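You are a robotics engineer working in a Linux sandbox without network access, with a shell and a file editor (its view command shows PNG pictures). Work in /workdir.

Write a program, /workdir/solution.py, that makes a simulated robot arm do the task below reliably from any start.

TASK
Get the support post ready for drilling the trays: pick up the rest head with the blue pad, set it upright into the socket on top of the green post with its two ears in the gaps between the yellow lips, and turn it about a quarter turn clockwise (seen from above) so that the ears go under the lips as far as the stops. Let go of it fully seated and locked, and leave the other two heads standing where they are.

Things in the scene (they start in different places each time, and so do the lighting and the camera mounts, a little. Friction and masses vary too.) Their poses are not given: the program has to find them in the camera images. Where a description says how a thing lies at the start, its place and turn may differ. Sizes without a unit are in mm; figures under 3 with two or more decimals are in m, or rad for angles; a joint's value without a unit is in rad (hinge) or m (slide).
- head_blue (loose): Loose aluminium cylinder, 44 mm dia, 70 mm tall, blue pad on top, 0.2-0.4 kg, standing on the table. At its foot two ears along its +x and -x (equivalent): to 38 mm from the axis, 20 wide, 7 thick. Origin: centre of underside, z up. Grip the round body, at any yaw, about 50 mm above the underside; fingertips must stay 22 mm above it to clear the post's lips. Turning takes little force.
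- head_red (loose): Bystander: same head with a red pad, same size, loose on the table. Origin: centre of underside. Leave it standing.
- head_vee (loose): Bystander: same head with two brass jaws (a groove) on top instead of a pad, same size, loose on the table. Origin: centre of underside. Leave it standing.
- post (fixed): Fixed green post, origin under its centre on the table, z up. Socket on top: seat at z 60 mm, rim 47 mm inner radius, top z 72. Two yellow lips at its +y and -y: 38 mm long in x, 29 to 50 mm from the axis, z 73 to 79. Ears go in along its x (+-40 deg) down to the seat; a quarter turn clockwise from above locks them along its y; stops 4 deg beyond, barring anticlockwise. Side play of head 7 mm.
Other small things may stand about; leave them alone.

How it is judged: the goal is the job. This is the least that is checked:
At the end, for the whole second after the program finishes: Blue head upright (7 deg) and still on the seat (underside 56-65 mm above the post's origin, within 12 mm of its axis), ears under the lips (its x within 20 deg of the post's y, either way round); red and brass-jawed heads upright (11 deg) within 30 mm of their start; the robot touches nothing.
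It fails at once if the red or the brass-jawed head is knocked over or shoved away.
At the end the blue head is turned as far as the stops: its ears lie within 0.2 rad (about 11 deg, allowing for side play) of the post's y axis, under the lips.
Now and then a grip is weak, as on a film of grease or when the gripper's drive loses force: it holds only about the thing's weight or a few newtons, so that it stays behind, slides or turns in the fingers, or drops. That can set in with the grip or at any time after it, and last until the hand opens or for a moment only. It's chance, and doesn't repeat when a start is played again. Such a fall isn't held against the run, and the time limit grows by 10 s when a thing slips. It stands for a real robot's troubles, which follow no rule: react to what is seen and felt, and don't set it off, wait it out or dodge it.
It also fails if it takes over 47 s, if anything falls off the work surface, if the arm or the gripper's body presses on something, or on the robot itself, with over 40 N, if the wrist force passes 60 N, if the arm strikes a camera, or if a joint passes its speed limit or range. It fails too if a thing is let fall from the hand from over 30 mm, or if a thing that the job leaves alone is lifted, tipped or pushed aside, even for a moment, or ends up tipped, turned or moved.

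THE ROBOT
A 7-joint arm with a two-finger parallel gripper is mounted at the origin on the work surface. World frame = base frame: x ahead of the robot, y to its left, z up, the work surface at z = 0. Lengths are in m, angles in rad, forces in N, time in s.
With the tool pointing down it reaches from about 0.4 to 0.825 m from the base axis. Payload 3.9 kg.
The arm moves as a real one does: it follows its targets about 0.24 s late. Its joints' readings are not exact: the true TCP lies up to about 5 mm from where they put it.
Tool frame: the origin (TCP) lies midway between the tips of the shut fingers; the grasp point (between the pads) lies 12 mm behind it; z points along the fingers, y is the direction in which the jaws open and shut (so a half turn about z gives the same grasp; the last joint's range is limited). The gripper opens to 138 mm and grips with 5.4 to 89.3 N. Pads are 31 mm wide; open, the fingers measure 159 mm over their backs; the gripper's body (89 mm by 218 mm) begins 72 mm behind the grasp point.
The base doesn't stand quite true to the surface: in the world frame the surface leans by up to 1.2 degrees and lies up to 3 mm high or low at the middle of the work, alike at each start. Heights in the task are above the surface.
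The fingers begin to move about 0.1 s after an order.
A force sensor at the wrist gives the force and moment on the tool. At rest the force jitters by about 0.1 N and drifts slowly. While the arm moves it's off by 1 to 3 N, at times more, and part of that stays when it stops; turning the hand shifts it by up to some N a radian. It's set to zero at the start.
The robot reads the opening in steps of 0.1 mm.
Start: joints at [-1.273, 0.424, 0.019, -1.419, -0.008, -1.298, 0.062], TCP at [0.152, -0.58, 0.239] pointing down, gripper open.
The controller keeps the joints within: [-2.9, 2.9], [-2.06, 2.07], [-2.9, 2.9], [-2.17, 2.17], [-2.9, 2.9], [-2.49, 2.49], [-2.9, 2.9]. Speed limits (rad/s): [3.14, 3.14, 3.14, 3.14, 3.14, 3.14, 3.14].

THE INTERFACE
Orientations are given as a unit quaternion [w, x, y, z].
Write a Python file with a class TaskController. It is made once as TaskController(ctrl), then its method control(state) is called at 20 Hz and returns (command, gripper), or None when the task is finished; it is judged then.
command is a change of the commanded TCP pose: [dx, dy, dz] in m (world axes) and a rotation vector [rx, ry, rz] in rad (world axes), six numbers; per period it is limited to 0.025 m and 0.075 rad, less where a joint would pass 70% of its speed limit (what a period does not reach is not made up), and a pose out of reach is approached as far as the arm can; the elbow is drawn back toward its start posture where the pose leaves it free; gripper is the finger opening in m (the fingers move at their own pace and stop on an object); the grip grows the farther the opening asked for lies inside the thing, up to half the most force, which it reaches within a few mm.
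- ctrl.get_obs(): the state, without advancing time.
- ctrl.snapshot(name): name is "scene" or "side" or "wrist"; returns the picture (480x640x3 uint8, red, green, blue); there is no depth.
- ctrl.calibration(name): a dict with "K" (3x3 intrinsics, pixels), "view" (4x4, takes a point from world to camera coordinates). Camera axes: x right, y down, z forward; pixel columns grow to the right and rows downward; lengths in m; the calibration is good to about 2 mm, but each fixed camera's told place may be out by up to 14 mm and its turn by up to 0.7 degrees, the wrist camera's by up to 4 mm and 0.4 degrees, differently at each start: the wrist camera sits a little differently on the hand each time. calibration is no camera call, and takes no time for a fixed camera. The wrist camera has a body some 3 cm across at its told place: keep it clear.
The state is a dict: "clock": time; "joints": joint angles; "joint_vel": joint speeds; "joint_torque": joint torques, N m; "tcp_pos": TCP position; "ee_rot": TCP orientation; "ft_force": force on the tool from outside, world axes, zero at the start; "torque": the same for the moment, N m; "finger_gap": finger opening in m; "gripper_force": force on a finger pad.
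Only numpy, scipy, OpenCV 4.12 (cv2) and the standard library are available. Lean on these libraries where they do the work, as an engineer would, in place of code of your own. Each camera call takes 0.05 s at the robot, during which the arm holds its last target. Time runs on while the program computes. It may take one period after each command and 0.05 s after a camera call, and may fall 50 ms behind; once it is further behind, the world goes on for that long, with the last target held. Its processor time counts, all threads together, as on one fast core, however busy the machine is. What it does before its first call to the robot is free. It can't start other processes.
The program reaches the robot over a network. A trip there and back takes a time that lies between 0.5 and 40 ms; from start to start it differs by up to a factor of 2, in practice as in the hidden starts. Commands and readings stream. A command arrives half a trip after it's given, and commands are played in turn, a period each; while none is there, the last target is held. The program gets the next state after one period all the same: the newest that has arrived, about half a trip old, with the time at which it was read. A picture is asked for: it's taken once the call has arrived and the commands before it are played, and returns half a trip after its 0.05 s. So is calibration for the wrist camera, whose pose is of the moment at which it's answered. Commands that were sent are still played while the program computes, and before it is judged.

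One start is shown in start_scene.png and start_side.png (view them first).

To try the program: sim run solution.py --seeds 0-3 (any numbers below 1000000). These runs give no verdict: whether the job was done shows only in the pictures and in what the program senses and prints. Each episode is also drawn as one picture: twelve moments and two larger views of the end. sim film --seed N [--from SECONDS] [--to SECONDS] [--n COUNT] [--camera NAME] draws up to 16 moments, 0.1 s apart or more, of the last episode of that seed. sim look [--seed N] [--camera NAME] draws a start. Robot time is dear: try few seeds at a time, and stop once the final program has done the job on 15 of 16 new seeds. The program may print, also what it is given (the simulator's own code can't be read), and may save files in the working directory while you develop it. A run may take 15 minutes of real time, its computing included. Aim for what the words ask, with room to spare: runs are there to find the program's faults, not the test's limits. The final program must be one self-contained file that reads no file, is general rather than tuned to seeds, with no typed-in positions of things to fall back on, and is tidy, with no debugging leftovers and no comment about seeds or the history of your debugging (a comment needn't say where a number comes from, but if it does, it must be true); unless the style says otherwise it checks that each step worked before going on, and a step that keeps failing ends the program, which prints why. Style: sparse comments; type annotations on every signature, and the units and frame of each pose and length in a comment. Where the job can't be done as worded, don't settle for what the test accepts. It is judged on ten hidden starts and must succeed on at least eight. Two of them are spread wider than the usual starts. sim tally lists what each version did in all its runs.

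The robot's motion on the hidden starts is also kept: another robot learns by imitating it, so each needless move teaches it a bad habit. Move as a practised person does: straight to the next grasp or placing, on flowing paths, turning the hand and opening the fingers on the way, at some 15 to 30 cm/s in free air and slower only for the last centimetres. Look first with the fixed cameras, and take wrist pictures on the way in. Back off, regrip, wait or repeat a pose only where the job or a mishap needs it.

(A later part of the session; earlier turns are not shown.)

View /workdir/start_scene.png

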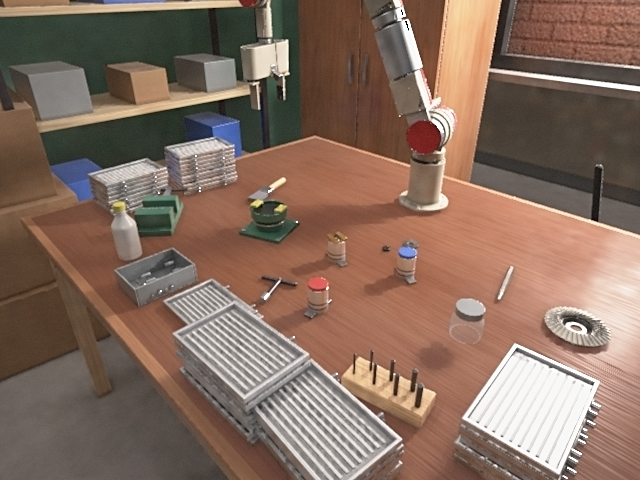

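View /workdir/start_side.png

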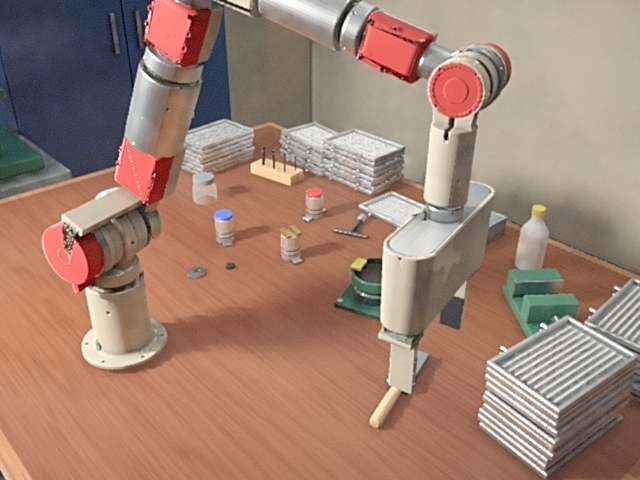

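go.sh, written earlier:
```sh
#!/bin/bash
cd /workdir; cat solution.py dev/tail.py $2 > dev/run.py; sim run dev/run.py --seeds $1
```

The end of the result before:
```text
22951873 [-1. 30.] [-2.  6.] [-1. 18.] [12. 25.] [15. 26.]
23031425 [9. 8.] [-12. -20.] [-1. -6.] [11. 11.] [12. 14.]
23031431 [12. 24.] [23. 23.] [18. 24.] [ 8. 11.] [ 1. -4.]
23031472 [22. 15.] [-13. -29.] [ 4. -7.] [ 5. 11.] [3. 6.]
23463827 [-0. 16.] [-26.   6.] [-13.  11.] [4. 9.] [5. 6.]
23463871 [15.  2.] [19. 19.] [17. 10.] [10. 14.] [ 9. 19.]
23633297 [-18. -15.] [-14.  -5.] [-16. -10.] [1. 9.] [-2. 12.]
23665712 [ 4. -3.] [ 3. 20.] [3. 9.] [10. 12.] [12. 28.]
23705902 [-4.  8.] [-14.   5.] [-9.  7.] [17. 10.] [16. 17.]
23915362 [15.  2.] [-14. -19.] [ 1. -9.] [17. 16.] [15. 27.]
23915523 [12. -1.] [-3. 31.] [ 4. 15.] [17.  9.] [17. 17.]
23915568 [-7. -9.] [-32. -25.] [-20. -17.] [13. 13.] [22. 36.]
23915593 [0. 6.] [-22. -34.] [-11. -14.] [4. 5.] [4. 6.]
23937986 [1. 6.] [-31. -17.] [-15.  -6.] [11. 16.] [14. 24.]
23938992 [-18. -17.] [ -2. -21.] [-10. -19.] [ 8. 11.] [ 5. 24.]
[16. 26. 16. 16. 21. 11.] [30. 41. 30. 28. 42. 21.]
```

```bash
cd /workdir; python3 - <<'E'
s=open('solution.py').read()
def rep(a,b):
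    global s
    assert s.count(a)==1,(a,s.count(a)); s=s.replace(a,b)
rep("view.on_level(centre, (LIP_TOP + LIP_BOTTOM) / 2)","view.on_level(centre, LIP_TOP)")
rep("from dataclasses import dataclass","from dataclasses import dataclass, replace")
rep('''def measure_post(''','''def refine_by_post(view: View, post: Placement, rough: Array) -> Array:
    """A better place for the head near rough, with the measured post as the fixed camera's landmark."""
    seen = spot_post(view)
    if seen is None or np.linalg.norm(seen.origin - post.origin) > 0.08:
        return rough
    intrinsics = view.intrinsics.copy()
    intrinsics[:2, 2] += view.project(seen.origin + UP * LIP_TOP) - view.project(post.origin + UP * LIP_TOP)
    pad = best_pad(replace(view, intrinsics=intrinsics), HEAD_HEIGHT - PAD_THICKNESS / 2)
    return pad * [1, 1, 0] if pad is not None and np.linalg.norm((pad - rough)[:2]) < 0.06 else rough


def measure_post(''')
a=s.index("        # The path passes just inside"); b=s.index("    def pick(")
s=s[:a]+'''        # The path passes just inside the post, and aims a little short since doubling back sets the arm swaying.
        radius = np.clip(np.linalg.norm(self.post.origin[:2]) - 0.06, 0.44, 0.6) if self.post else 0.5
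        short = way / distance * 0.004
        arm.go(head.origin[:2] - short, TRAVEL_HEIGHT, self.grasp_yaw(head), 0.0, radius=radius)
        while arm.time_left() > 0.35:
            yield
            if (yield from self.watch_for_post()):
                better = refine_by_post(self.scene, self.post, head.origin)
                arm.go(better[:2] - short, at_least=arm.time_left())

'''+s[b:]
a=s.index("    def in_view("); b=s.index("    # ---- looking")
s=s[:a]+s[b:]
a=s.index("    def watch_for_post"); b=s.index("    def sight_head")
s=s[:a]+'''    def watch_for_post(self) -> Steps:
        """Measure the post in passing if that is still to do; returns whether it was done now."""
        arm = self.arm
        if self.post is None or self.post_measured or arm.now < self.next_look:
            return False
        lips = self.post.origin + UP * LIP_TOP
        if np.linalg.norm((lips - arm.pose[:3])[:2]) < 0.2 and arm.can_see(lips + ring(12) * 0.06):
            self.sight_post((yield from arm.glance()))
            self.next_look = arm.now + 0.3
        return self.post_measured

'''+s[b:]
rep('''        self.post = self.post or spot_post(views[0]) or spot_post(views[1])
''','''        self.scene = views[0]
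        self.post = self.post or spot_post(views[0]) or spot_post(views[1])
''')
rep("        self.post_measured = False\n","        self.post_measured = False\n        self.scene: View | None = None\n")
rep("np.linalg.norm(offset[:2]) < 0.012","np.linalg.norm(offset[:2]) < 0.018")
a=s.index("    def aim("); b=s.index("        yaw = arm.goal[3]\n        if abs(wrap(self.post.yaw")
s=s[:a]+'''    def sight_both(self) -> Steps:
        """Measure head and post in one wrist picture, so that the camera's errors cancel."""
        view = yield from self.arm.glance()
        solids = head_solids(self.check_held(view))
        self.post = measure_post(view, self.post, np.array([0.004, 0.004, 0.001, 0.03, 0.0005]), solids) or self.post

    def aim(self) -> Steps:
        """Steer the head to just above the lips, its ears in line with the gaps."""
        arm = self.arm
        yield from self.sight_both()
'''+s[b:]
rep('''        if arm.goal[3] - stop > 0.3:
            arm.go(yaw=stop + 0.14)
        felt = False
''','''        if arm.goal[3] - stop > 0.3:
            about_head = (about_z(arm.goal[3]) - about_z(stop))[:2, 0] * self.held[0]
            arm.go(arm.goal[:2] + about_head, yaw=stop + 0.14)
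        felt, centred = False, arm.goal[3] == arm.base[3]
''')
rep('''                arm.base[3] -= 0.16 * PERIOD
''','''                arm.base[3] -= 0.16 * PERIOD
            if not centred and arm.pose[3] < stop + 0.6:
                yield from self.centre()
                centred = True
''')
rep("            if arm.time_left() < 0.2:\n                arm.base[3]","            if arm.now > creep_from:\n                arm.base[3]")
rep("        felt, centred = False, arm.goal[3] == arm.base[3]\n","        felt, centred, creep_from = False, not arm.strokes, arm.now + arm.time_left() - 0.2\n")
rep('''    def lock(self)''','''    def centre(self) -> Steps:
        """Bring the turning head back toward the socket's axis."""
        arm = self.arm
        yield from self.sight_both()
        offset = (self.post.origin - transform(arm.views[-1].tool, self.held))[:2]
        if 0.002 < np.linalg.norm(offset) < 0.015:
            arm.go(arm.goal[:2] + 0.8 * offset)

    def lock(self)''')
open('solution.py','w').write(s)
t=open('dev/fx.py').read().replace("g=next((g for v,p in zip(V,P) if p['n']=='wrist' and (g:=spot_post(v))),None)","g=next((measure_post(v,g,np.array([.01,.01,.004,.2,.001]),[]) for v,p in zip(V,P) if p['n']=='wrist' and (g:=spot_post(v))),None)").replace("ed=ea-(ps.origin-g.origin)[:2]*1e3","ed=(refine_by_post(V[0],g,a.origin)-h)[:2]*1e3")
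open('dev/fx.py','w').write(t)
t=open('dev/tail.py').read().replace("'measure_fallen',","'measure_fallen','refine_by_post',")
open('dev/tail.py','w').write(t)
E
python3 dev/fx.py | cut -c1-8,48-; dev/go.sh 104-107 | grep -vE "contrast|spot_|drawn"
```

```text
22951873] [10. 24.]
23031425[5. 5.]
23031431[4. 6.]
230314720.] [10. 10.]
23463827  4.] [-1.  4.]
23463871[3. 7.]
23633297. 9.] [7. 9.]
23665712[ 8. 11.]
237059026.] [11.  6.]
239153621.] [ 9. 11.]
23915523] [11.  4.]
23915568 12.] [11. 12.]
23915593] [4. 6.]
239379862.] [ 8. 12.]
23938992. 7.] [2. 7.]
[16. 26.19.]
seed 104: ran (19.93 s)
  peaks (forces smoothed over 0.04 s; joint_speed as a share of its limit): {'wrist_N': 9.11, 'joint_speed': 0.34}
  printed:
    id 24047336
      3.08 #2 measure_post [ 601.1 -206.2    0.5] -25.8
      3.08 #2 refine_by_post [617.8 137.9   0. ]
      4.26 #3 measure_head [610.6 127.5   0.4] tool [ -9.1  -5.6 156.4]
      4.26 #3 measure_ears -66.0
    At 6.5 s: the head slipped out of the fingers
      7.63 #4 measure_head [603.4 129.6  -0.5] tool [ -5.8   4.9 122.1]
      7.63 #4 measure_ears -64.0
      8.27 #5 measure_head [603.5 129.6  -0.2] tool [ -4.3   5.6 124.8]
      8.27 #5 measure_ears -64.0
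      12.35 #6 measure_head [ 599.4 -190.7  120.2] tool [-1.2  0.3 41.3]
      12.35 #6 measure_ears -26.0
      12.35 #6 measure_post [ 600.  -207.6    0.8] -25.9
      14.12 #7 measure_head [ 599.  -207.2   61.3] tool [-1.   0.1 41.4]
      14.12 #7 measure_ears -22.0
      15.80 #8 measure_head [ 599.7 -206.2   61.3] tool [-0.6  0.6 41.4]
      15.80 #8 measure_ears 88.0
      15.80 #8 measure_post [ 602.4 -206.1    0.8] -25.7
      lock: turn left -0.4 maxMz 0.83 q7 1.78
      18.62 #9 measure_head [ 603.1 -206.    62. ] tool [  0.1   0.4 102.3]
    The blue head is seated and locked.
seed 105: ran (16.13 s)
  peaks (forces smoothed over 0.04 s; joint_speed as a share of its limit): {'wrist_N': 21.26, 'joint_speed': 0.52}
  printed:
    id 24047392
      3.28 #2 measure_post [ 586.2 -144.4    0.1] 1.3
      3.28 #2 refine_by_post [405.6 146.    0. ]
      4.32 #3 measure_head [402.5 140.1   0.6] tool [-14.3   3.1 157.9]
      4.32 #3 measure_ears -84.0
      8.51 #4 measure_head [ 577.  -137.   114.6] tool [-0.8  4.4 42. ]
      8.51 #4 measure_ears -2.0
      8.51 #4 measure_post [ 590.8 -148.8    0.3] 0.6
      10.19 #5 measure_head [ 589.4 -149.6   60.4] tool [-0.4  4.4 42. ]
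      10.19 #5 measure_ears 2.0
      11.88 #6 measure_head [ 581.7 -143.4   58.5] tool [-0.8  4.3 43.9]
      11.88 #6 measure_ears -70.0
      11.88 #6 measure_post [ 586.3 -147.7    0.5] 0.6
      lock: turn left -3.5 maxMz 0.81 q7 1.20
      14.82 #7 measure_head [ 587.7 -141.5   61.5] tool [ -5.9   5.9 102.3]
    The blue head is seated and locked.
seed 106: ran (16.17 s)
  peaks (forces smoothed over 0.04 s; joint_speed as a share of its limit): {'wrist_N': 20.46, 'joint_speed': 0.35}
  printed:
    id 24048033
      2.33 #2 measure_post [ 626.6 -224.6    4.4] -2.7
      2.33 #2 refine_by_post [676.5 152.6   0. ]
      4.52 #3 measure_head [677.5 152.    1. ] tool [ 10.5 -19.6 154.2]
      4.52 #3 measure_ears 36.0
      8.95 #4 measure_head [ 627.9 -211.8  114.6] tool [ 0.3  1.4 41.6]
      8.95 #4 measure_ears -2.0
      8.95 #4 measure_post [ 626.3 -223.9    3.4] -2.6
      10.78 #5 measure_head [ 624.3 -223.6   62.1] tool [ 0.2  1.5 41.7]
      10.78 #5 measure_ears -2.0
      12.47 #6 measure_head [ 627.3 -216.9   62.7] tool [ 0.8  2.  41. ]
      12.47 #6 measure_ears -72.0
      12.47 #6 measure_post [ 625.8 -223.8    3.4] -2.7
      lock: turn left 0.5 maxMz 0.28 q7 1.65
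      14.86 #7 measure_head [ 626.9 -217.9   62.6] tool [ -6.5   3.6 102.6]
    The blue head is seated and locked.
seed 107: ran (15.12 s)
  peaks (forces smoothed over 0.04 s; joint_speed as a share of its limit): {'wrist_N': 18.84, 'joint_speed': 0.34}
  printed:
    id 24047985
      2.67 #2 measure_post [ 587.6 -230.1    0.3] 16.7
      2.67 #2 refine_by_post [466.9  -3.4   0. ]
      3.79 #3 measure_head [461.7 -13.5   2. ] tool [ -8.7 -11.5 153.5]
      3.79 #3 measure_ears -12.0
      7.61 #4 measure_head [ 576.8 -217.8  114.1] tool [-1.1  1.8 43.4]
      7.61 #4 measure_ears 14.0
      7.61 #4 measure_post [ 588.6 -232.5   -0.8] 16.1
      9.48 #5 measure_head [ 589.  -233.2   59.6] tool [-0.7  2.1 42.8]
      9.48 #5 measure_ears 18.0
      11.15 #6 measure_head [ 583.8 -230.4   58.6] tool [-0.8  2.  43.8]
      11.15 #6 measure_ears -54.0
      11.15 #6 measure_post [ 586.7 -232.6   -0.6] 16.3
      lock: turn left -2.6 maxMz 0.61 q7 0.95
      13.82 #7 measure_head [ 586.9 -230.6   60.2] tool [ -4.2   3.3 100.3]
    The blue head is seated and locked.
4 run
```

```bash
cd /workdir; python3 - <<'E'
import pickle,numpy as np
np.set_printoptions(precision=1,suppress=True,linewidth=200)
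for r in ('24048033','24047392'):
  d=pickle.load(open(f'data/r{r}.pkl','rb')); L=[l for l in d['log'] if 'lock' in l[4] or 'withdraw' in l[4]]; q0=L[0][0]['joints']; p0=L[0][2]
  for st,sent,pose,g,n in L[::3]: print(f"{st['clock']:.2f}",(pose-p0)[:3]*1e3,(sent-p0)[:3]*1e3,np.degrees(pose[3]-p0[3]).round(1),np.degrees(st['joints']-q0)[:6],st['ft_force'],st['torque'].round(2)*10,st['joint_torque'][0].round(1))
E
```

```text
10.70 [0. 0. 0.] [0.2 0.7 1.5] 0.0 [0. 0. 0. 0. 0. 0.] [-2.8  0.1  8.9] [3.3 2.  0.4] -1.9
10.93 [ 0.1 -0.1 -0. ] [0.3 0.7 1.5] 0.1 [-0.1 -0.   0.2 -0.  -0.1 -0. ] [-3.6  0.6 12.8] [4.6 3.1 0.6] -2.0
11.08 [ 0.1 -0.1 -0. ] [0.5 0.7 1.5] -0.5 [-0.1 -0.   0.2  0.  -0.2 -0. ] [-1.8 -0.4 11.8] [ 3.3 -0.8  1. ] 0.2
11.23 [0.  0.2 0. ] [0.7 0.8 1.5] -2.3 [-0.  -0.   0.1  0.  -0.2 -0. ] [-0.9 -0.4 10.9] [ 1.9 -0.9  0.8] 2.5
11.38 [-0.2  0.8  0. ] [1.  0.9 1.5] -6.2 [ 0.4  0.  -0.5 -0.   0.4  0.1] [-1.4  0.1  7.2] [ 2.3 -1.3  0.7] 2.4
11.53 [-0.3  1.4 -0. ] [1.3 1.  1.5] -12.2 [ 1.1  0.2 -1.7  0.2  1.2  0. ] [-1.1  0.2  7.8] [ 3.1 -1.3  0.7] 2.1
11.68 [ 0.   1.8 -0. ] [1.7 1.1 1.5] -20.3 [ 2.1  0.5 -3.3  0.5  2.3 -0.1] [-0.9  1.1  8. ] [ 3.1 -1.7  0.8] 2.0
11.83 [ 0.7  2.7 -0.1] [2.1 1.3 1.5] -29.7 [ 3.3  0.9 -5.1  0.9  3.6 -0.2] [-0.8  0.7  8.4] [ 2.2 -1.8  0.7] 2.0
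11.98 [ 1.9  3.8 -0.1] [2.4 1.4 1.5] -39.7 [ 4.5  1.3 -7.   1.4  4.9 -0.3] [-0.8  1.3  7.9] [ 1.9 -1.5  0.4] 2.0
12.13 [ 3.1  5.  -0.1] [2.7 1.5 1.5] -49.8 [ 5.6  1.7 -8.8  1.8  6.2 -0.4] [-0.2  0.3  7.7] [ 1.1 -2.6  0.6] 2.0
12.28 [ 4.1  6.1 -0.1] [3.  1.6 1.5] -59.7 [  6.7   2.1 -10.4   2.2   7.4  -0.6] [ 0.4 -0.   6.9] [-1.1 -2.5  0.7] 2.0
12.53 [ 4.6  5.9 -0.1] [3.1 1.2 1.5] -73.5 [  7.8   2.6 -12.4   2.6   8.8  -0.8] [ 1.2 -0.1  7. ] [-1.2 -3.1  0.4] 2.2
12.68 [ 4.9  5.9 -0.1] [3.  0.3 1.5] -79.1 [  8.2   2.8 -13.1   2.8   9.4  -0.9] [ 1.4 -0.3  7.1] [-1.  -3.4  0.1] 2.0
12.82 [ 5.2  5.9 -0.1] [ 2.7 -0.6  1.5] -83.4 [  8.3   2.9 -13.4   2.9   9.6  -0.9] [1.5 0.6 7.1] [-0.8 -3.7  0.3] 1.3
12.97 [ 5.3  5.9 -0.1] [ 2.5 -1.5  1.5] -86.3 [  8.3   2.9 -13.4   2.9   9.6  -0.9] [2.  0.4 7. ] [-0.8 -4.2  0.4] -2.3
13.12 [ 5.3  5.4 -0.1] [ 2.3 -2.4  1.5] -88.3 [  8.1   2.9 -13.1   2.9   9.4  -0.9] [ 1.8  2.3 10.8] [ 2.6 -2.9  0.4] -3.5
13.28 [ 5.5  4.9 -0.2] [ 2.3 -2.6  1.5] -89.7 [  7.8   2.9 -12.6   3.    9.1  -1. ] [ 1.7  3.3 17.2] [ 4.7 -3.   2.1] -4.2
13.43 [ 4.8  4.5 -0.2] [ 2.3 -2.6  1.5] -91.0 [  7.5   2.8 -12.2   3.    8.6  -1.2] [ 0.6  3.7 20.5] [ 4.1 -3.   2.6] -4.5
13.57 [ 4.1  4.1 -0. ] [ 2.3 -2.6  1.5] -92.3 [  7.2   2.7 -11.7   3.    8.2  -1.4] [ 0.6  2.3 18.8] [ 3.2 -2.4  2.6] -4.0
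13.72 [ 4.3  3.8 -0.2] [ 2.3 -2.6  1.5] -92.0 [  6.6   2.6 -10.6   2.9   7.5  -1.4] [-0.7  1.3  6.4] [ 1.5  1.5 -0.2] -3.0
13.88 [ 3.2  0.4 -3.6] [ 2.3 -2.6  5.9] -91.2 [ 5.7  2.6 -9.6  2.6  6.8 -1. ] [ 1.1 -0.4  0.5] [-0.1  0.1 -0.3] -2.0
14.03 [ 1.3 -6.7 -1.8] [ 2.3 -2.6 18.6] -91.2 [ 4.7  2.2 -8.9  2.4  6.2 -0.9] [ 0.5 -2.2 -0.2] [-1.6  0.5 -0.2] 1.1
14.18 [ 0.4 -3.9  4.5] [ 2.3 -2.6 33.6] -90.8 [ 4.4  1.6 -8.2  2.5  5.7 -1.5] [ 1.1 -0.2 -0.1] [ 0.  -0.3 -0.1] -2.3
14.32 [-3.3 -2.4 15.2] [ 2.3 -2.6 48.6] -90.8 [ 4.1  0.8 -7.6  2.8  5.1 -3.1] [ 1.5 -0.3 -0.1] [-0.2  0.2 -0.2] -1.3
14.47 [ 0.5 -2.7 31. ] [ 2.3 -2.6 63.1] -90.7 [ 3.8 -0.  -7.   3.9  4.6 -4.4] [ 0.7 -0.5 -0.2] [-0.1 -0.1 -0.2] -1.7
14.62 [ 2.4 -3.1 46.4] [ 2.3 -2.6 70.9] -90.6 [ 3.5 -0.8 -6.4  4.9  4.1 -5.9] [ 0.5 -1.2 -0.1] [-0.   0.2 -0.4] -1.7
10.11 [0. 0. 0.] [-0.1  0.5  1.6] 0.0 [0. 0. 0. 0. 0. 0.] [-3.2 -0.2 11.6] [ 5.2  4.2 -0.7] 2.2
10.34 [-0. -0. -0.] [-0.   0.5  1.6] -0.0 [ 0.2  0.  -0.3  0.   0.2  0.1] [-2.6 -0.3 13. ] [ 4.6  2.8 -0.7] 2.2
10.49 [-0.2 -0.1  0. ] [0.  0.6 1.6] -0.4 [ 0.4  0.  -0.6  0.   0.3  0.1] [-1.6 -1.3 11.6] [ 2.7 -0.1 -0.8] 2.4
10.64 [-0.8 -0.4  0. ] [0.1 0.7 1.6] -2.4 [ 0.8  0.  -1.2  0.   0.7  0.2] [-1.8 -2.3  8.8] [ 0.9  0.1 -0.6] 2.9
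10.79 [-1.9 -0.7  0.1] [0.2 0.9 1.6] -6.3 [ 1.5  0.1 -2.3  0.1  1.3  0.2] [-1.5 -2.6  5.7] [-0.5  0.7 -0.5] 3.3
10.94 [-3.2 -0.5  0. ] [0.4 1.1 1.6] -12.4 [ 2.5  0.3 -3.8  0.4  2.2 -0.1] [-2.1 -1.9  6.1] [-0.3  0.4 -0.5] 3.3
11.09 [-4.2  0.3 -0. ] [0.5 1.3 1.6] -20.6 [ 3.8  0.7 -5.7  0.7  3.4 -0.4] [-3.  -0.   6.4] [ 1.3  1.3 -0.3] 3.0
11.24 [-4.2  0.9 -0. ] [0.7 1.5 1.6] -30.0 [ 5.2  1.  -7.8  1.1  4.8 -0.5] [-3.1  0.3  7.7] [ 2.4  1.7 -0.3] 2.6
11.39 [-3.9  1.6 -0. ] [0.9 1.7 1.6] -40.0 [ 6.7  1.4 -9.9  1.6  6.2 -0.6] [-2.3  0.3  8.2] [ 3.   1.1 -0.3] 2.4
11.54 [-3.6  2.1 -0.1] [1.  1.9 1.6] -50.3 [  8.    1.9 -11.9   2.    7.5  -0.7] [-1.3  0.7  7.2] [ 3.3  0.7 -0.1] 2.2
11.69 [-3.2  2.6 -0. ] [1.1 2.1 1.6] -60.4 [  9.3   2.3 -13.9   2.4   8.8  -0.9] [-0.8  0.4  7.2] [3.7 0.2 0. ] 2.0
11.93 [-2.6  3.7 -0. ] [1.6 1.8 1.6] -74.3 [ 10.9   2.9 -16.3   2.9  10.5  -1.1] [-0.4  1.1  6.8] [ 2.9 -0.1  0.2] 1.9
12.08 [-2.3  4.4  0. ] [2.4 1.1 1.6] -80.0 [ 11.6   3.1 -17.2   3.1  11.1  -1.2] [-0.8  1.4  6.4] [ 3.  -0.   0.1] 2.0
12.23 [-1.8  4.9  0. ] [3.2 0.4 1.6] -84.5 [ 11.9   3.3 -17.7   3.3  11.4  -1.3] [-1.5  0.8  7.2] [2.6 0.6 0.2] 2.0
12.38 [-1.1  5.   0. ] [ 4.  -0.3  1.6] -87.5 [ 12.    3.3 -17.7   3.4  11.5  -1.4] [-0.5  1.4  6.6] [3.1 1.  0.3] -2.2
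12.53 [-0.5  5.   0. ] [ 4.7 -1.   1.6] -89.6 [ 12.    3.4 -17.7   3.5  11.5  -1.4] [-0.5  0.6  5.1] [3.  0.5 0.4] -2.3
12.68 [0.1 4.7 0. ] [ 4.9 -1.1  1.6] -91.2 [ 11.8   3.4 -17.4   3.5  11.3  -1.5] [-0.7  0.8  5.1] [3.1 1.2 0.2] -2.3
12.83 [0.8 4.2 0. ] [ 4.9 -1.1  1.6] -92.6 [ 11.5   3.4 -17.1   3.6  11.   -1.5] [-0.7  0.8  7.4] [3.5 1.2 0.4] -2.3
12.98 [1.4 4.  0. ] [ 4.9 -1.1  1.6] -94.0 [ 11.3   3.4 -16.7   3.7  10.8  -1.5] [-1.5  1.3 10.4] [3.7 1.9 0.4] -2.2
13.13 [ 2.  4. -0.] [ 4.9 -1.1  1.6] -95.3 [ 11.1   3.4 -16.4   3.7  10.5  -1.5] [-1.6  1.2 13.4] [3.4 1.5 0.7] -2.3
13.28 [ 2.3  4.  -0. ] [ 4.9 -1.1  1.6] -96.1 [ 11.    3.3 -16.1   3.7  10.2  -1.5] [-2.7  2.  17.8] [4.9 4.1 6.2] -3.1
13.43 [ 2.4  3.9 -0. ] [ 4.9 -1.1  1.6] -96.1 [ 10.6   3.2 -15.4   3.7   9.7  -1.6] [-5.2  2.4 20.7] [6.1 9.8 5.9] -3.1
13.58 [2.8 3.5 0. ] [ 4.9 -1.1  1.6] -95.4 [ 10.    3.1 -14.6   3.7   9.2  -1.7] [-6.2  2.4 18. ] [ 5.6 13.3  1.9] -2.2
13.73 [ 6.   2.7 -2.5] [ 4.9 -1.1  2. ] -95.1 [  9.4   3.2 -13.8   3.6   8.8  -1. ] [ 1.5  1.  -2. ] [ 1.1 -0.1  0. ] -2.0
13.88 [ 3.7 -0.8 -2.7] [ 4.9 -1.1  9.3] -95.1 [  8.6   3.1 -13.1   3.4   8.3  -1.2] [ 0.3 -0.1 -0.8] [ 0.1 -0.   0.3] -2.0
14.03 [ 4.  -3.8  0.6] [ 4.9 -1.1 23.6] -95.3 [  8.    2.7 -12.5   3.4   7.9  -1.2] [ 0.2 -0.8  0.2] [-0.1 -0.   0.2] -1.6
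14.18 [ 1.3 -2.1  7.3] [ 4.9 -1.1 38.6] -95.2 [  7.8   2.  -12.    3.4   7.5  -2. ] [ 0.2 -0.3 -0.9] [-0.2  0.5  0.2] -1.5
14.33 [ 0.8 -1.3 20.8] [ 4.9 -1.1 53.6] -95.1 [  7.5   1.1 -11.6   4.2   7.   -3.8] [ 0.7 -0.3 -0.9] [-0.1  0.1  0.3] -1.7
14.48 [ 5.1 -1.9 36.5] [ 4.9 -1.1 66.7] -95.1 [  7.3   0.2 -11.1   5.3   6.6  -5. ] [ 0.8 -0.4 -0.6] [-0.2 -0.5  0.1] -1.7
14.63 [ 4.9 -1.7 51.2] [ 4.9 -1.1 71.5] -95.0 [  7.   -0.6 -10.7   6.3   6.2  -6.9] [ 0.7 -0.2  0.2] [0.  0.1 0. ] -1.7
```

```bash
cd /workdir; python3 - <<'E'
s=open('solution.py').read()
def rep(a,b,n=1):
    global s
    assert s.count(a)==n,(a,s.count(a)); s=s.replace(a,b)
rep("HEAD_HEIGHT - PAD_THICKNESS / 2)","PAD_LEVEL)",2)
rep("EAR_REACH, EAR_HALF","PAD_LEVEL = 0.064  # where the blue patch centres when seen at a slant\nEAR_REACH, EAR_HALF")
rep("0.8 * offset","offset")
rep('''        arm.halt()
        over_post''','''        if arm.strokes:
            arm.halt()
        over_post''')
rep("if np.linalg.norm(self.push()[:3]) > 8:","if np.linalg.norm(self.push()[:3]) > 20:")
rep('''def measure_head(view: View) -> Array | None:
    """Origin of the upright blue head, from the round pad in a wrist picture."""''','''def measure_head(view: View, shares: tuple[float, ...] = (0.12, 0.05)) -> Array | None:
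    """Origin of the upright blue head, from the round pad in a wrist picture; glare needs the lower share."""
    return next((origin for share in shares if (origin := fit_pad(view, share)) is not None), None)


def fit_pad(view: View, share: float) -> Array | None:''')
rep("view.mask(blue, 0.12), view.unc","view.mask(blue, share), view.unc")
open('solution.py','w').write(s)
E
which black ruff flake8 pyflakes; awk 'length>120{print FNR": "length}' solution.py; cat -n solution.py
```

```text
/bin/pyflakes
407: 128
478: 127
833: 128
1010: 124
     1	"""Lock the blue rest head into the bayonet socket of the green post.
     2	
     3	Units are m, rad, s, N and N m; frames are the world frame unless a comment says otherwise.
     4	A hand pose is [x, y, z, yaw, pitch]: the grasp point, the heading of the tool's x axis and
     5	the turn about the jaw axis (0 with the fingers pointing down).
     6	"""
     7	from __future__ import annotations
     8	
     9	from collections.abc import Callable, Generator
    10	from dataclasses import dataclass, replace
    11	from itertools import combinations, product
    12	from typing import Any
    13	
    14	import cv2
    15	import numpy as np
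    16	from scipy.ndimage import binary_erosion, binary_opening, distance_transform_edt, gaussian_filter1d, map_coordinates
    17	from scipy.optimize import least_squares
    18	from scipy.spatial.transform import Rotation, Slerp
    19	
    20	Array = np.ndarray
    21	Steps = Generator[None, None, Any]
    22	Colour = Callable[[Array], Array]
    23	
    24	# Head, m, from the centre of its underside.
    25	HEAD_RADIUS, HEAD_HEIGHT = 0.022, 0.070
    26	PAD_RADIUS, PAD_THICKNESS = 0.0214, 0.004
    27	PAD_LEVEL = 0.064  # where the blue patch centres when seen at a slant
    28	EAR_REACH, EAR_HALF_WIDTH, EAR_TOP = 0.038, 0.010, 0.007
    29	GRIP_HEIGHT = 0.050
    30	# Post, m, from its origin.
    31	SEAT, LIP_BOTTOM, LIP_TOP = 0.060, 0.073, 0.079
    32	LIP_INNER, LIP_OUTER, LIP_HALF_LENGTH = 0.029, 0.050, 0.019
    33	LOCK_TURN = np.radians(94)
    34	# Robot, m: the first commanded TCP (world) and the TCP's lead on the grasp point.
    35	START_TCP = np.array([0.152, -0.58, 0.239])
    36	TIP_LEAD = 0.012
    37	OPEN, NARROW, SHUT, EMPTY = 0.074, 0.064, 0.030, 0.036  # m, finger openings
    38	TRAVEL_HEIGHT = 0.168  # m, grasp point: a held head clears the other heads and the lips
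    39	WRIST_RANGE = 2.5  # rad, hand yaw either side of the arm's heading
    40	PICK_TILT, STAND_TILT = np.radians(15), np.radians(66)  # for taking a fallen head and standing it up
    41	SPEED, TURN_SPEED = 0.27, 1.2  # m/s, rad/s
    42	PERIOD, SHUTTER_DELAY = 0.05, 0.052  # s
    43	RAMP = 0.7  # s, one period of the arm's sway, so that speeding up or slowing down leaves none
    44	UP = np.array([0.0, 0.0, 1.0])
    45	
    46	
    47	class Abort(Exception):
    48	    """The job cannot go on."""
    49	
    50	
    51	class Mishap(Exception):
    52	    """A step went wrong; the head has to be found and taken afresh."""
    53	
    54	
    55	def wrap(angle: Any, period: float = 2 * np.pi) -> Any:
    56	    return (angle + period / 2) % period - period / 2
    57	
    58	
    59	def heading(vector: Array) -> float:
    60	    return float(np.arctan2(vector[1], vector[0]))
    61	
    62	
    63	def about_z(yaw: float) -> Array:
    64	    c, s = np.cos(yaw), np.sin(yaw)
    65	    return np.array([[c, -s, 0.0], [s, c, 0.0], [0.0, 0.0, 1.0]])
    66	
    67	
    68	def box(xs: Any, ys: Any, zs: Any) -> Array:
    69	    return np.array(list(product(xs, ys, zs)))
    70	
    71	
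    72	def ring(count: int) -> Array:
    73	    angles = np.linspace(0, 2 * np.pi, count, endpoint=False)
    74	    return np.c_[np.cos(angles), np.sin(angles), np.zeros(count)]
    75	
    76	
    77	def transform(matrix: Array, points: Array) -> Array:
    78	    return points @ matrix[:3, :3].T + matrix[:3, 3]
    79	
    80	
    81	def rigid(rotation: Rotation, position: Array) -> Array:
    82	    matrix = np.eye(4)
    83	    matrix[:3, :3], matrix[:3, 3] = rotation.as_matrix(), position
    84	    return matrix
    85	
    86	
    87	def tool_frame(state: dict) -> Array:
    88	    """Tool (origin at the TCP) to world, m."""
    89	    return rigid(Rotation.from_quat(state["ee_rot"], scalar_first=True), state["tcp_pos"])
    90	
    91	
    92	def hand_rotation(pose: Array) -> Rotation:
    93	    return Rotation.from_euler("ZYX", [pose[3], pose[4], np.pi])
    94	
    95	
    96	@dataclass
    97	class Placement:
    98	    """A thing's origin (m, world) and the heading of its x axis (rad)."""
    99	
   100	    origin: Array
   101	    yaw: float
   102	
   103	    def place(self, points: Array) -> Array:
   104	        return points @ about_z(self.yaw).T + self.origin
   105	
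   106	
   107	# ---------------------------------------------------------------- vision
   108	
   109	
   110	def blue(rgb: Array) -> Array:
   111	    return rgb[..., 2] - np.maximum(rgb[..., 0], rgb[..., 1])
   112	
   113	
   114	def green(rgb: Array) -> Array:
   115	    return rgb[..., 1] - np.maximum(rgb[..., 0], 0.9 * rgb[..., 2])
   116	
   117	
   118	def yellow(rgb: Array) -> Array:
   119	    r, g, b = rgb[..., 0], rgb[..., 1], rgb[..., 2]
   120	    return 1.5 * np.minimum(r, g) - 0.5 * np.maximum(r, g) - b - np.maximum(g - r, 0)
   121	
   122	
   123	def bright_yellow(rgb: Array) -> Array:
   124	    return yellow(rgb) + rgb[..., :2].min(axis=-1)
   125	
   126	
   127	def grey(rgb: Array) -> Array:
   128	    return (rgb.min(axis=-1) + 25) / (rgb.max(axis=-1) + 25)
   129	
   130	
   131	def silver(rgb: Array) -> Array:
   132	    return 2 * rgb.min(axis=-1) - rgb.max(axis=-1)
   133	
   134	
   135	@dataclass
   136	class View:
   137	    """A picture, with camera-to-world and tool-to-world transforms (m) of its moment."""
   138	
   139	    image: Array
   140	    intrinsics: Array
   141	    camera: Array
   142	    tool: Array
   143	    finger_gap: float  # m
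   144	    horizon: int  # the pixel row from which the gripper's body fills the picture
   145	
   146	    def project(self, points: Array) -> Array:
   147	        rays = (points - self.camera[:3, 3]) @ self.camera[:3, :3] @ self.intrinsics.T
   148	        return rays[..., :2] / np.maximum(rays[..., 2:], 1e-3)
   149	
   150	    def ray(self, pixel: Any) -> Array:
   151	        """World direction through a pixel, per metre of camera depth."""
   152	        return self.camera[:3, :3] @ np.linalg.solve(self.intrinsics, [*pixel, 1.0])
   153	
   154	    def on_level(self, pixel: Any, height: float) -> Array:
   155	        ray = self.ray(pixel)
   156	        return self.camera[:3, 3] + ray * (height - self.camera[2, 3]) / min(ray[2], -1e-6)
   157	
   158	    def pixel_size(self, point: Array) -> float:
   159	        """Metres per pixel at a world point."""
   160	        return float((point - self.camera[:3, 3]) @ self.camera[:3, 2] / self.intrinsics[0, 0])
   161	
   162	    def sample(self, colour: Colour, points: Array) -> Array:
   163	        where = np.moveaxis(self.project(points)[..., ::-1], -1, 0)
   164	        channels = [map_coordinates(self.image[..., i], where, float, order=1) for i in range(3)]
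   165	        return colour(np.stack(channels, axis=-1))
   166	
   167	    def mask(self, colour: Colour, share: float) -> Array:
   168	        """Pixels whose colour score passes a share of their brightness."""
   169	        planes = np.stack(cv2.split(self.image)).astype(np.float32)
   170	        return (colour(np.moveaxis(planes, 0, -1)) > share * (planes.max(axis=0) + 25)).astype(np.uint8)
   171	
   172	    def uncovered(self, solids: list[Array]) -> Array:
   173	        """Mask of the pixels above the horizon that none of the convex solids covers."""
   174	        clear = np.zeros(self.image.shape[:2], np.uint8)
   175	        clear[1 : self.horizon - 3, 1:-1] = 1
   176	        for solid in solids:
   177	            cv2.fillConvexPoly(clear, cv2.convexHull(self.project(solid).round().astype(np.int32)), 0)
   178	        return clear
   179	
   180	    def visible(self, points: Array, solids: list[Array]) -> Array:
   181	        clear = self.uncovered(solids)
   182	        pixels = np.clip(self.project(points).round(), 0, np.array(clear.shape[::-1]) - 1).astype(int)
   183	        return clear[pixels[..., 1], pixels[..., 0]] > 0
   184	
   185	    def hand_solids(self) -> list[Array]:
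   186	        """The fingers and their carriers; figures in the tool frame, m."""
   187	        half = self.finger_gap / 2
   188	        parts = []
   189	        for side in (1, -1):
   190	            parts.append(box((-0.014, 0.014), (side * (half - 0.001), side * (half + 0.012)), (-0.08, 0.0)))
   191	            parts.append(box((-0.014, 0.014), (side * half, side * (half + 0.04)), (-0.075,)))
   192	        return [transform(self.tool, part) for part in parts]
   193	
   194	
   195	def find_horizon(image: Array) -> int:
   196	    """The row of the long straight edge that the gripper's body draws low in a wrist picture."""
   197	    first, last = int(0.6 * len(image)), int(0.82 * len(image))
   198	    change = np.abs(image[first + 2 : last + 2].astype(int) - image[first - 2 : last - 2]).sum(axis=-1)
   199	    return first + int(np.median(change, axis=1).argmax())
   200	
   201	
   202	def body_solid(origin: Array, margin: float = 0.0015) -> Array:
   203	    rim = ring(24) * (HEAD_RADIUS + margin) + origin
   204	    return np.vstack([rim + UP * EAR_TOP, rim + UP * HEAD_HEIGHT])
   205	
   206	
   207	def head_solids(head: Placement) -> list[Array]:
   208	    reach, width = EAR_REACH + 0.003, EAR_HALF_WIDTH + 0.004
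   209	    return [body_solid(head.origin), head.place(box((-reach, reach), (-width, width), (0, EAR_TOP)))]
   210	
   211	
   212	def lip_solids(post: Placement) -> list[Array]:
   213	    length = LIP_HALF_LENGTH + 0.001
   214	    return [post.place(box((-length, length), (s * LIP_INNER, s * LIP_OUTER), (LIP_BOTTOM, LIP_TOP))) for s in (1, -1)]
   215	
   216	
   217	def fit_outline(
   218	    view: View,
   219	    colour: Colour,
   220	    points: Array,
   221	    normals: Array,
   222	    guess: Placement,
   223	    spread: Array,
   224	    solids: list[Array],
   225	) -> tuple[Placement, float]:
   226	    """Fit a coloured outline (object frame, m, outward normals) to the picture's edges.
   227	
   228	    spread is the doubt in the guess's x, y, z (m) and yaw (rad) and in how far blur swells the
   229	    shape (m). Also returns the share of the outline that was matched.
   230	    """
   231	
   232	    def moved(change: Array) -> Placement:
   233	        return Placement(guess.origin + change[:3] * spread[:3], guess.yaw + change[3] * spread[3])
   234	
   235	    change, matched = np.zeros(5), 0.0
   236	    for reach in (0.008, 0.004, 0.0025):
   237	        offsets = np.arange(-reach, reach + 1e-6, 0.0005)
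   238	        lines = moved(change).place(points[:, None] + normals[:, None] * offsets[:, None])
   239	        drop = -gaussian_filter1d(view.sample(colour, lines), 1.5, axis=1, order=1, mode="nearest")
   240	        clear = binary_erosion(view.visible(lines, solids), np.ones((1, 3)), border_value=1)
   241	        peak = drop.max(axis=1) * clear[np.arange(len(points)), drop.argmax(axis=1)]
   242	        good = peak > max(0.25 * np.percentile(peak, 90), 1.0)
   243	        if good.sum() < 8:
   244	            return guess, 0.0
   245	        weights = np.maximum(drop[good] - 0.6 * peak[good, None], 0)
   246	        edges = view.project(np.einsum("nk,nkd->nd", weights / weights.sum(axis=1, keepdims=True), lines[good]))
   247	        along = np.cross(UP, normals[good]) * 0.001
   248	        tangents = view.project(moved(change).place(points[good] + along)) - view.project(
   249	            moved(change).place(points[good])
   250	        )
   251	        across = tangents[:, ::-1] * [1, -1] / np.linalg.norm(tangents, axis=1, keepdims=True)
   252	
   253	        def residuals(trial: Array) -> Array:
   254	            outline = moved(trial).place(points[good] + normals[good] * trial[4] * spread[4])
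   255	            return np.r_[((view.project(outline) - edges) * across).sum(axis=1), trial]
   256	
   257	        result = least_squares(residuals, change, loss="soft_l1", f_scale=0.7, xtol=1e-3, ftol=1e-3, max_nfev=15)
   258	        change = result.x
   259	        matched = float((np.abs(result.fun[:-5]) < 1.5).sum() / len(points))
   260	    return moved(change), matched
   261	
   262	
   263	def spot_pads(view: View, height: float) -> list[tuple[float, Array]]:
   264	    """Blue patches of about the pad's size within reach: their contrast and place at a height."""
   265	    _, _, stats, centres = cv2.connectedComponentsWithStats(view.mask(blue, 0.04))
   266	    found = []
   267	    for (_, _, width, tall, area), centre in zip(stats[1:], centres[1:]):
   268	        if area < 15:
   269	            continue
   270	        point = view.on_level(centre, height)
   271	        size = max(width, tall) * view.pixel_size(point)
   272	        if 0.28 < np.hypot(*point[:2]) < 0.87 and point[0] > 0.15 and 0.022 < size < 0.075:
   273	            inner, outer = (view.sample(blue, point + ring(16) * radius) for radius in (0.008, 0.045))
   274	            found.append((inner.mean() - np.percentile(outer, 75) + inner.mean(), point))
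   275	    return found
   276	
   277	
   278	def spot_head(views: list[View]) -> Placement | None:
   279	    """The upright blue head, roughly, from the patches that the fixed cameras agree on."""
   280	    patches = [(view, *patch) for view in views for patch in spot_pads(view, PAD_LEVEL)]
   281	    groups = [[patch] for patch in patches]
   282	    groups += [[a, b] for a, b in combinations(patches, 2) if a[0] is not b[0] and np.linalg.norm(a[2] - b[2]) < 0.09]
   283	    if not groups:
   284	        return None
   285	    best = max(groups, key=lambda group: sum(score for _, score, _ in group))
   286	    origins = [np.r_[point[:2], 0.0] for _, _, point in best]
   287	    contrast = sum(ear_contrast(view, origin, []) for (view, _, _), origin in zip(best, origins))
   288	    return Placement(np.mean(origins, axis=0), float(EAR_YAWS[contrast.argmax()]))
   289	
   290	
   291	def measure_head(view: View, shares: tuple[float, ...] = (0.12, 0.05)) -> Array | None:
   292	    """Origin of the upright blue head, from the round pad in a wrist picture; glare needs the lower share."""
   293	    return next((origin for share in shares if (origin := fit_pad(view, share)) is not None), None)
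   294	
   295	
   296	def fit_pad(view: View, share: float) -> Array | None:
   297	    pad, clear = view.mask(blue, share), view.uncovered([])
   298	    inside = cv2.distanceTransform(pad | (1 - clear), cv2.DIST_L2, 5)
   299	    _, radius, _, centre = cv2.minMaxLoc(inside, pad & clear)
   300	    if radius < 12:
   301	        return None
   302	    top = view.camera[:3, 3] + view.ray(centre) * view.intrinsics[0, 0] * PAD_RADIUS / radius
   303	    normals = ring(48)
   304	    outline = normals * PAD_RADIUS + UP * HEAD_HEIGHT
   305	    outline[normals @ (view.camera[:3, 3] - top) > HEAD_RADIUS, 2] -= PAD_THICKNESS / 2
   306	    guess = Placement(top - UP * HEAD_HEIGHT, 0.0)
   307	    head, matched = fit_outline(view, blue, outline, normals, guess, np.array([0.02, 0.02, 0.05, 0.0, 0.0]), [])
< truncated lines 313-785 >
...e = np.linalg.norm(way)
   781	        if distance < 0.15:
   782	            arm.go(head.origin[:2], max(head.origin[2] + HEAD_HEIGHT + 0.035, arm.goal[2]), self.grasp_yaw(head), 0.0)
   783	            yield from self.until(lambda: arm.time_left() < 0.35, 5.0)
   784	            return
   785	        # The path passes just inside the post, and aims a little short since doubling back sets the arm swaying.
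   786	        radius = np.clip(np.linalg.norm(self.post.origin[:2]) - 0.06, 0.44, 0.6) if self.post else 0.5
   787	        short = way / distance * 0.004
   788	        arm.go(head.origin[:2] - short, TRAVEL_HEIGHT, self.grasp_yaw(head), 0.0, radius=radius)
   789	        while arm.time_left() > 0.35:
   790	            yield
   791	            if (yield from self.watch_for_post()):
   792	                better = refine_by_post(self.scene, self.post, head.origin)
   793	                arm.go(better[:2] - short, at_least=arm.time_left())
   794	
   795	    def pick(self, rough: Placement) -> Steps:
   796	        arm = self.arm
   797	        arm.opening = OPEN
   798	        yield from self.approach(rough)
   799	        # The fingertips stay above the head until it has been measured from close by.
   800	        above = rough.origin[2] + HEAD_HEIGHT + 0.035
   801	        arm.go(z=above, at_least=1.0)
   802	        yield from self.until(lambda: arm.off_goal() < 0.035, 1.5)
   803	        for _ in range(3):
   804	            head = self.sight_head((yield from arm.glance()), rough.yaw)
   805	            if head:
   806	                break
   807	            yield from self.pause(0.2)
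   808	        else:
   809	            raise Mishap("the head is not standing where it was expected")
   810	        self.ear_angle = wrap(head.yaw - arm.goal[3], np.pi)
   811	        if np.linalg.norm(head.origin[:2] - arm.goal[:2]) > 0.002:
   812	            arm.go(head.origin[:2])
   813	        yield from self.until(lambda: arm.off_goal(2) < 0.011, 1.5)
   814	        yield from self.descend(head.origin[2] + GRIP_HEIGHT, 0.2 if head.origin[2] < 0.02 else 0.06)
   815	        yield from self.close()
   816	        self.held = transform(np.linalg.inv(tool_frame(arm.state)), head.origin) * [1, 0, 1]
   817	
   818	    def descend(self, height: float, speed: float) -> Steps:
   819	        """Lower the open fingers round the head, to a hand height (m) at a speed (m/s)."""
   820	        arm = self.arm
   821	        arm.go(z=height, at_least=RAMP + (arm.goal[2] - height) / speed)
   822	        self.free_load = arm.load(4)
   823	        yield from self.until(lambda: arm.pose[2] < height + 0.003 or self.push()[2] > 8, 4.0)
   824	        if self.push()[2] > 8:
   825	            arm.halt()
   826	            arm.base[2] = arm.pose[2] + 0.002
   827	            if arm.pose[2] > height + 0.01:
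   828	                raise Mishap("the fingers met something on the way down")
   829	
   830	    def close(self) -> Steps:
   831	        arm = self.arm
   832	        arm.opening = SHUT
   833	        if not (yield from self.until(lambda: arm.state["gripper_force"] > 0.5 and arm.state["finger_gap"] < 0.048, 1.0, True)):
   834	            raise Mishap("the fingers did not close on the head")
   835	        self.gripped_at.append(arm.pose)
   836	
   837	    # ---- placing
   838	
   839	    def hand_over(self, point: Array, yaw: float) -> Array:
   840	        """The grasp point that puts the held head's origin at a point."""
   841	        return point - hand_rotation(np.r_[point, yaw, 0.0]).apply(self.held + UP * TIP_LEAD)
   842	
   843	    def lift(self) -> Steps:
   844	        """Rise until the way may bend."""
   845	        self.arm.go(z=max(TRAVEL_HEIGHT, self.arm.goal[2] + 0.045))
   846	        yield from self.until(lambda: self.arm.time_left() < 0.5, 2.0, holding=True)
   847	
   848	    def carry(self) -> Steps:
   849	        arm = self.arm
   850	        self.post = self.post or spot_post(arm.look("side")) or spot_post(arm.look("scene"))
   851	        if self.post is None:
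   852	            raise Abort("no post in sight")
   853	        yield from self.lift()
   854	        yaw = self.entry_yaw(self.ear_angle, arm.goal[3])
   855	        arm.go(self.hand_over(self.post.origin, yaw)[:2], yaw=yaw)
   856	        while arm.time_left() > 0.1:
   857	            yield
   858	            self.check_hold()
   859	            yield from self.watch_for_post()
   860	        if not self.post_measured:
   861	            arm.go(z=TRAVEL_HEIGHT + 0.08)  # high enough to see both lips past the head
   862	            yield from self.until(lambda: not arm.strokes, 3.0, holding=True)
   863	            self.sight_post(arm.look("wrist"))
   864	            if not self.post_measured:
   865	                raise Abort("the post's lips cannot be made out")
   866	
   867	    def sight_both(self) -> Steps:
   868	        """Measure head and post in one wrist picture, so that the camera's errors cancel."""
   869	        view = yield from self.arm.glance()
   870	        solids = head_solids(self.check_held(view))
   871	        self.post = measure_post(view, self.post, np.array([0.004, 0.004, 0.001, 0.03, 0.0005]), solids) or self.post
   872	
   873	    def aim(self) -> Steps:
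   874	        """Steer the head to just above the lips, its ears in line with the gaps."""
   875	        arm = self.arm
   876	        yield from self.sight_both()
   877	        yaw = arm.goal[3]
   878	        if abs(wrap(self.post.yaw - self.ear_angle - yaw, np.pi)) > 0.15:
   879	            yaw = self.entry_yaw(self.ear_angle, yaw)
   880	        over = self.hand_over(self.post.origin + UP * (LIP_TOP + 0.006), yaw)
   881	        arm.go(over[:2], over[2], yaw)
   882	
   883	    def set_down(self, level: float) -> Steps:
   884	        """Lower the held head until it rests on something; level is the hand height expected, m."""
   885	        arm = self.arm
   886	        self.free_load = arm.load(6)
   887	        while self.push()[2] < 4.5 and arm.pose[2] > level - 0.008 and arm.goal[2] > level - 0.02:
   888	            arm.base[2] -= PERIOD * (0.035 if arm.goal[2] > level + 0.002 else 0.013)
   889	            yield
   890	            self.check_hold()
   891	        arm.halt()
   892	        arm.base[2] = arm.pose[2] + 0.0015
   893	        yield
   894	
   895	    def seat(self) -> Steps:
   896	        arm = self.arm
   897	        for _ in range(3):
   898	            yield from self.aim()
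   899	            yield from self.until(lambda: arm.time_left() < 0.2, 4.0, holding=True)
   900	            yield from self.until(lambda: arm.off_goal(4) < 0.004, 1.5, holding=True)
   901	            yield from self.set_down(self.hand_over(self.post.origin + UP * SEAT, arm.goal[3])[2])
   902	            if self.in_socket(self.check_held(arm.look("wrist")).origin):
   903	                return
   904	            print("The head did not go down to the seat; aiming again.")
   905	            arm.go(z=self.hand_over(self.post.origin + UP * (LIP_TOP + 0.035), arm.goal[3])[2])
   906	            yield from self.until(lambda: not arm.strokes, 2.0, holding=True)
   907	        raise Abort("the head will not go into the socket")
   908	
   909	    def centre(self) -> Steps:
   910	        """Bring the turning head back toward the socket's axis."""
   911	        arm = self.arm
   912	        yield from self.sight_both()
   913	        offset = (self.post.origin - transform(arm.views[-1].tool, self.held))[:2]
   914	        if 0.002 < np.linalg.norm(offset) < 0.015:
   915	            arm.go(arm.goal[:2] + offset)
   916	
   917	    def lock(self) -> Steps:
   918	        """Turn the seated head clockwise until the stops are felt."""
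   919	        arm = self.arm
   920	        stop = arm.goal[3] - self.turn_left(arm.goal[3] + self.ear_angle)
   921	        if arm.goal[3] - stop > 0.3:
   922	            about_head = (about_z(arm.goal[3]) - about_z(stop))[:2, 0] * self.held[0]
   923	            arm.go(arm.goal[:2] + about_head, yaw=stop + 0.14)
   924	        felt, centred, creep_from = False, not arm.strokes, arm.now + arm.time_left() - 0.2
   925	        while not felt and arm.pose[3] > stop - 0.2:
   926	            if arm.now > creep_from:
   927	                arm.base[3] -= 0.16 * PERIOD
   928	            if not centred and arm.pose[3] < stop + 0.6:
   929	                yield from self.centre()
   930	                centred = True
   931	            force = self.push()[:2]
   932	            arm.base[:2] += PERIOD * 0.001 * (force - np.clip(force, -6, 6))
   933	            yield
   934	            self.check_hold()
   935	            # An off-centre head meets one stop early; a firmer turn centres it. Limits in N m.
   936	            felt = self.push()[5] > (0.25 if arm.pose[3] < stop + 0.1 else 0.6)
   937	        # Let the wrist unwind, or it would spring round as the fingers open.
   938	        arm.halt()
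   939	        arm.base[3] = arm.pose[3] + 0.02
   940	        yield from self.pause(0.1)
   941	        yield from self.until(lambda: self.push()[5] < 0.3, 1.0)
   942	        if not felt:
   943	            raise Mishap("the stops were not felt, so the head has turned in the fingers")
   944	        if arm.pose[3] > stop + 0.6:
   945	            raise Mishap("the head jammed before the stops")
   946	
   947	    def let_go(self, height: float) -> Steps:
   948	        """Open the fingers and start to rise to a height, m."""
   949	        if self.arm.opening == SHUT:
   950	            self.arm.opening = OPEN
   951	        yield from self.until(lambda: self.arm.state["finger_gap"] > 0.048, 1.0)
   952	        self.arm.go(z=height)
   953	
   954	    def withdraw(self) -> Steps:
   955	        arm = self.arm
   956	        yield from self.let_go(arm.goal[2] + 0.07)
   957	        yield from self.until(lambda: arm.pose[2] > arm.goal[2] - 0.015, 2.0)
   958	        origin = measure_head(arm.look("wrist"))
   959	        if origin is None or not self.in_socket(origin):
   960	            raise Mishap("the head is not on the seat")
   961	
   962	    # ---- mishaps
   963	
   964	    def recover(self) -> Steps:
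   965	        """Let go, find the head again and, if it has fallen over, stand it up."""
   966	        arm = self.arm
   967	        if arm.strokes:
   968	            arm.halt()
   969	        over_post = self.post is not None and np.linalg.norm((self.post.origin - arm.pose[:3])[:2]) < 0.1
   970	        if np.linalg.norm(self.push()[:3]) > 20:
   971	            arm.base[:3] = arm.pose[:3] + 0.004 * self.push()[:3] / np.linalg.norm(self.push()[:3])
   972	        yield from self.let_go(max(arm.goal[2], TRAVEL_HEIGHT if over_post else 0.135))
   973	        if abs(arm.goal[4]) > PICK_TILT + 0.01:
   974	            yield from self.until(lambda: arm.time_left() < 0.4, 2.0)
   975	            yield from self.straighten()
   976	        yield from self.until(lambda: not arm.strokes, 2.0)
   977	        for _ in range(3):
   978	            view = arm.look("wrist")
   979	            # Ears that cannot be seen in the socket are already at least this far under the lips.
   980	            head = self.sight_head(view, self.post.yaw - np.radians(65) if self.post else 0.0)
   981	            if head:
   982	                return head
   983	            fallen = measure_fallen(view, self.post)
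   984	            if fallen:
   985	                yield from self.take_fallen(fallen)
   986	                return (yield from self.stand_up())
   987	            place = best_pad(view, GRIP_HEIGHT)
   988	            if place is None:
   989	                place = self.survey().origin
   990	            arm.go(place[:2], TRAVEL_HEIGHT + 0.03, hand_yaw(arm.goal[3], heading(place), place), 0.0)
   991	            yield from self.until(lambda: not arm.strokes and arm.off_goal() < 0.01, 6.0)
   992	        raise Abort("the head is neither standing nor lying where it can be gripped")
   993	
   994	    def straighten(self) -> Steps:
   995	        self.arm.go(pitch=0.0)
   996	        yield from self.until(lambda: self.arm.time_left() < RAMP, 4.0)
   997	
   998	    def hover_over_fallen(self, head: Placement, height: float, near: float) -> Steps:
   999	        """Come to a height (m) over the lying head's grip, jaws across it, the hand leaning toward the pad."""
  1000	        arm = self.arm
  1001	        grip = head.place(np.array([GRIP_HEIGHT - HEAD_HEIGHT, 0.0, 0.0]))
  1002	        yaw = hand_yaw(head.yaw, near, grip)
  1003	        arm.go(grip[:2], height, yaw, PICK_TILT * np.sign(np.cos(yaw - head.yaw)))
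  1004	        yield from self.until(lambda: arm.time_left() < 0.1 and arm.off_goal(3) < 0.006, 6.0)
  1005	
  1006	    def take_fallen(self, rough: Placement) -> Steps:
  1007	        arm = self.arm
  1008	        arm.opening = NARROW
  1009	        azimuth = heading(rough.origin)
  1010	        yield from self.hover_over_fallen(rough, rough.origin[2] + 0.11, np.clip(arm.goal[3], azimuth - 0.3, azimuth + 0.3))
  1011	        head = measure_fallen(arm.look("wrist"), self.post)
  1012	        if head is None:
  1013	            raise Mishap("lost sight of the fallen head")
  1014	        yield from self.hover_over_fallen(head, max(head.origin[2] + 0.055, 0.105), arm.goal[3])
  1015	        yield from self.descend(head.origin[2] + 0.002, 0.045)
  1016	        yield from self.close()
  1017	
  1018	    def stand_up(self) -> Steps:
  1019	        """Tilt the gripped head nearly upright, set it on bare table and let it settle on its foot."""
  1020	        arm = self.arm
  1021	        pitch = -np.sign(arm.goal[4]) * STAND_TILT
  1022	        arm.look("scene"), arm.look("side")
  1023	        spot = standing_room(arm.views[-12:], self.gripped_at, arm.goal, pitch)
  1024	        if spot is None:
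  1025	            raise Abort("no room to stand the fallen head up")
  1026	        ears = spot[3] + np.pi / 2
  1027	        yield from self.lift()
  1028	        # Turning and tilting take turns: together they would pass the wrist's singularity.
  1029	        arm.go(spot[:2], yaw=spot[3], pitch=0.0, radius=0.53)
  1030	        yield from self.until(lambda: arm.time_left() < RAMP, 7.0, holding=True)
  1031	        arm.go(pitch=pitch)
  1032	        yield from self.until(lambda: arm.time_left() < 0.3, 4.0, holding=True)
  1033	        arm.go(z=spot[2] + 0.02)
  1034	        yield from self.until(lambda: arm.time_left() < 0.1, 2.0, holding=True)
  1035	        yield from self.set_down(spot[2] - 0.002)
  1036	        yield from self.let_go(TRAVEL_HEIGHT - 0.02)
  1037	        yield from self.until(lambda: arm.time_left() < 0.6, 2.0)
  1038	        yield from self.straighten()
  1039	        return Placement(np.r_[spot[:2], 0.0], ears)
which: no black in (/usr/local/sbin:/usr/local/bin:/usr/sbin:/usr/bin:/sbin:/bin)
which: no ruff in (/usr/local/sbin:/usr/local/bin:/usr/sbin:/usr/bin:/sbin:/bin)
which: no flake8 in (/usr/local/sbin:/usr/local/bin:/usr/sbin:/usr/bin:/sbin:/bin)
```

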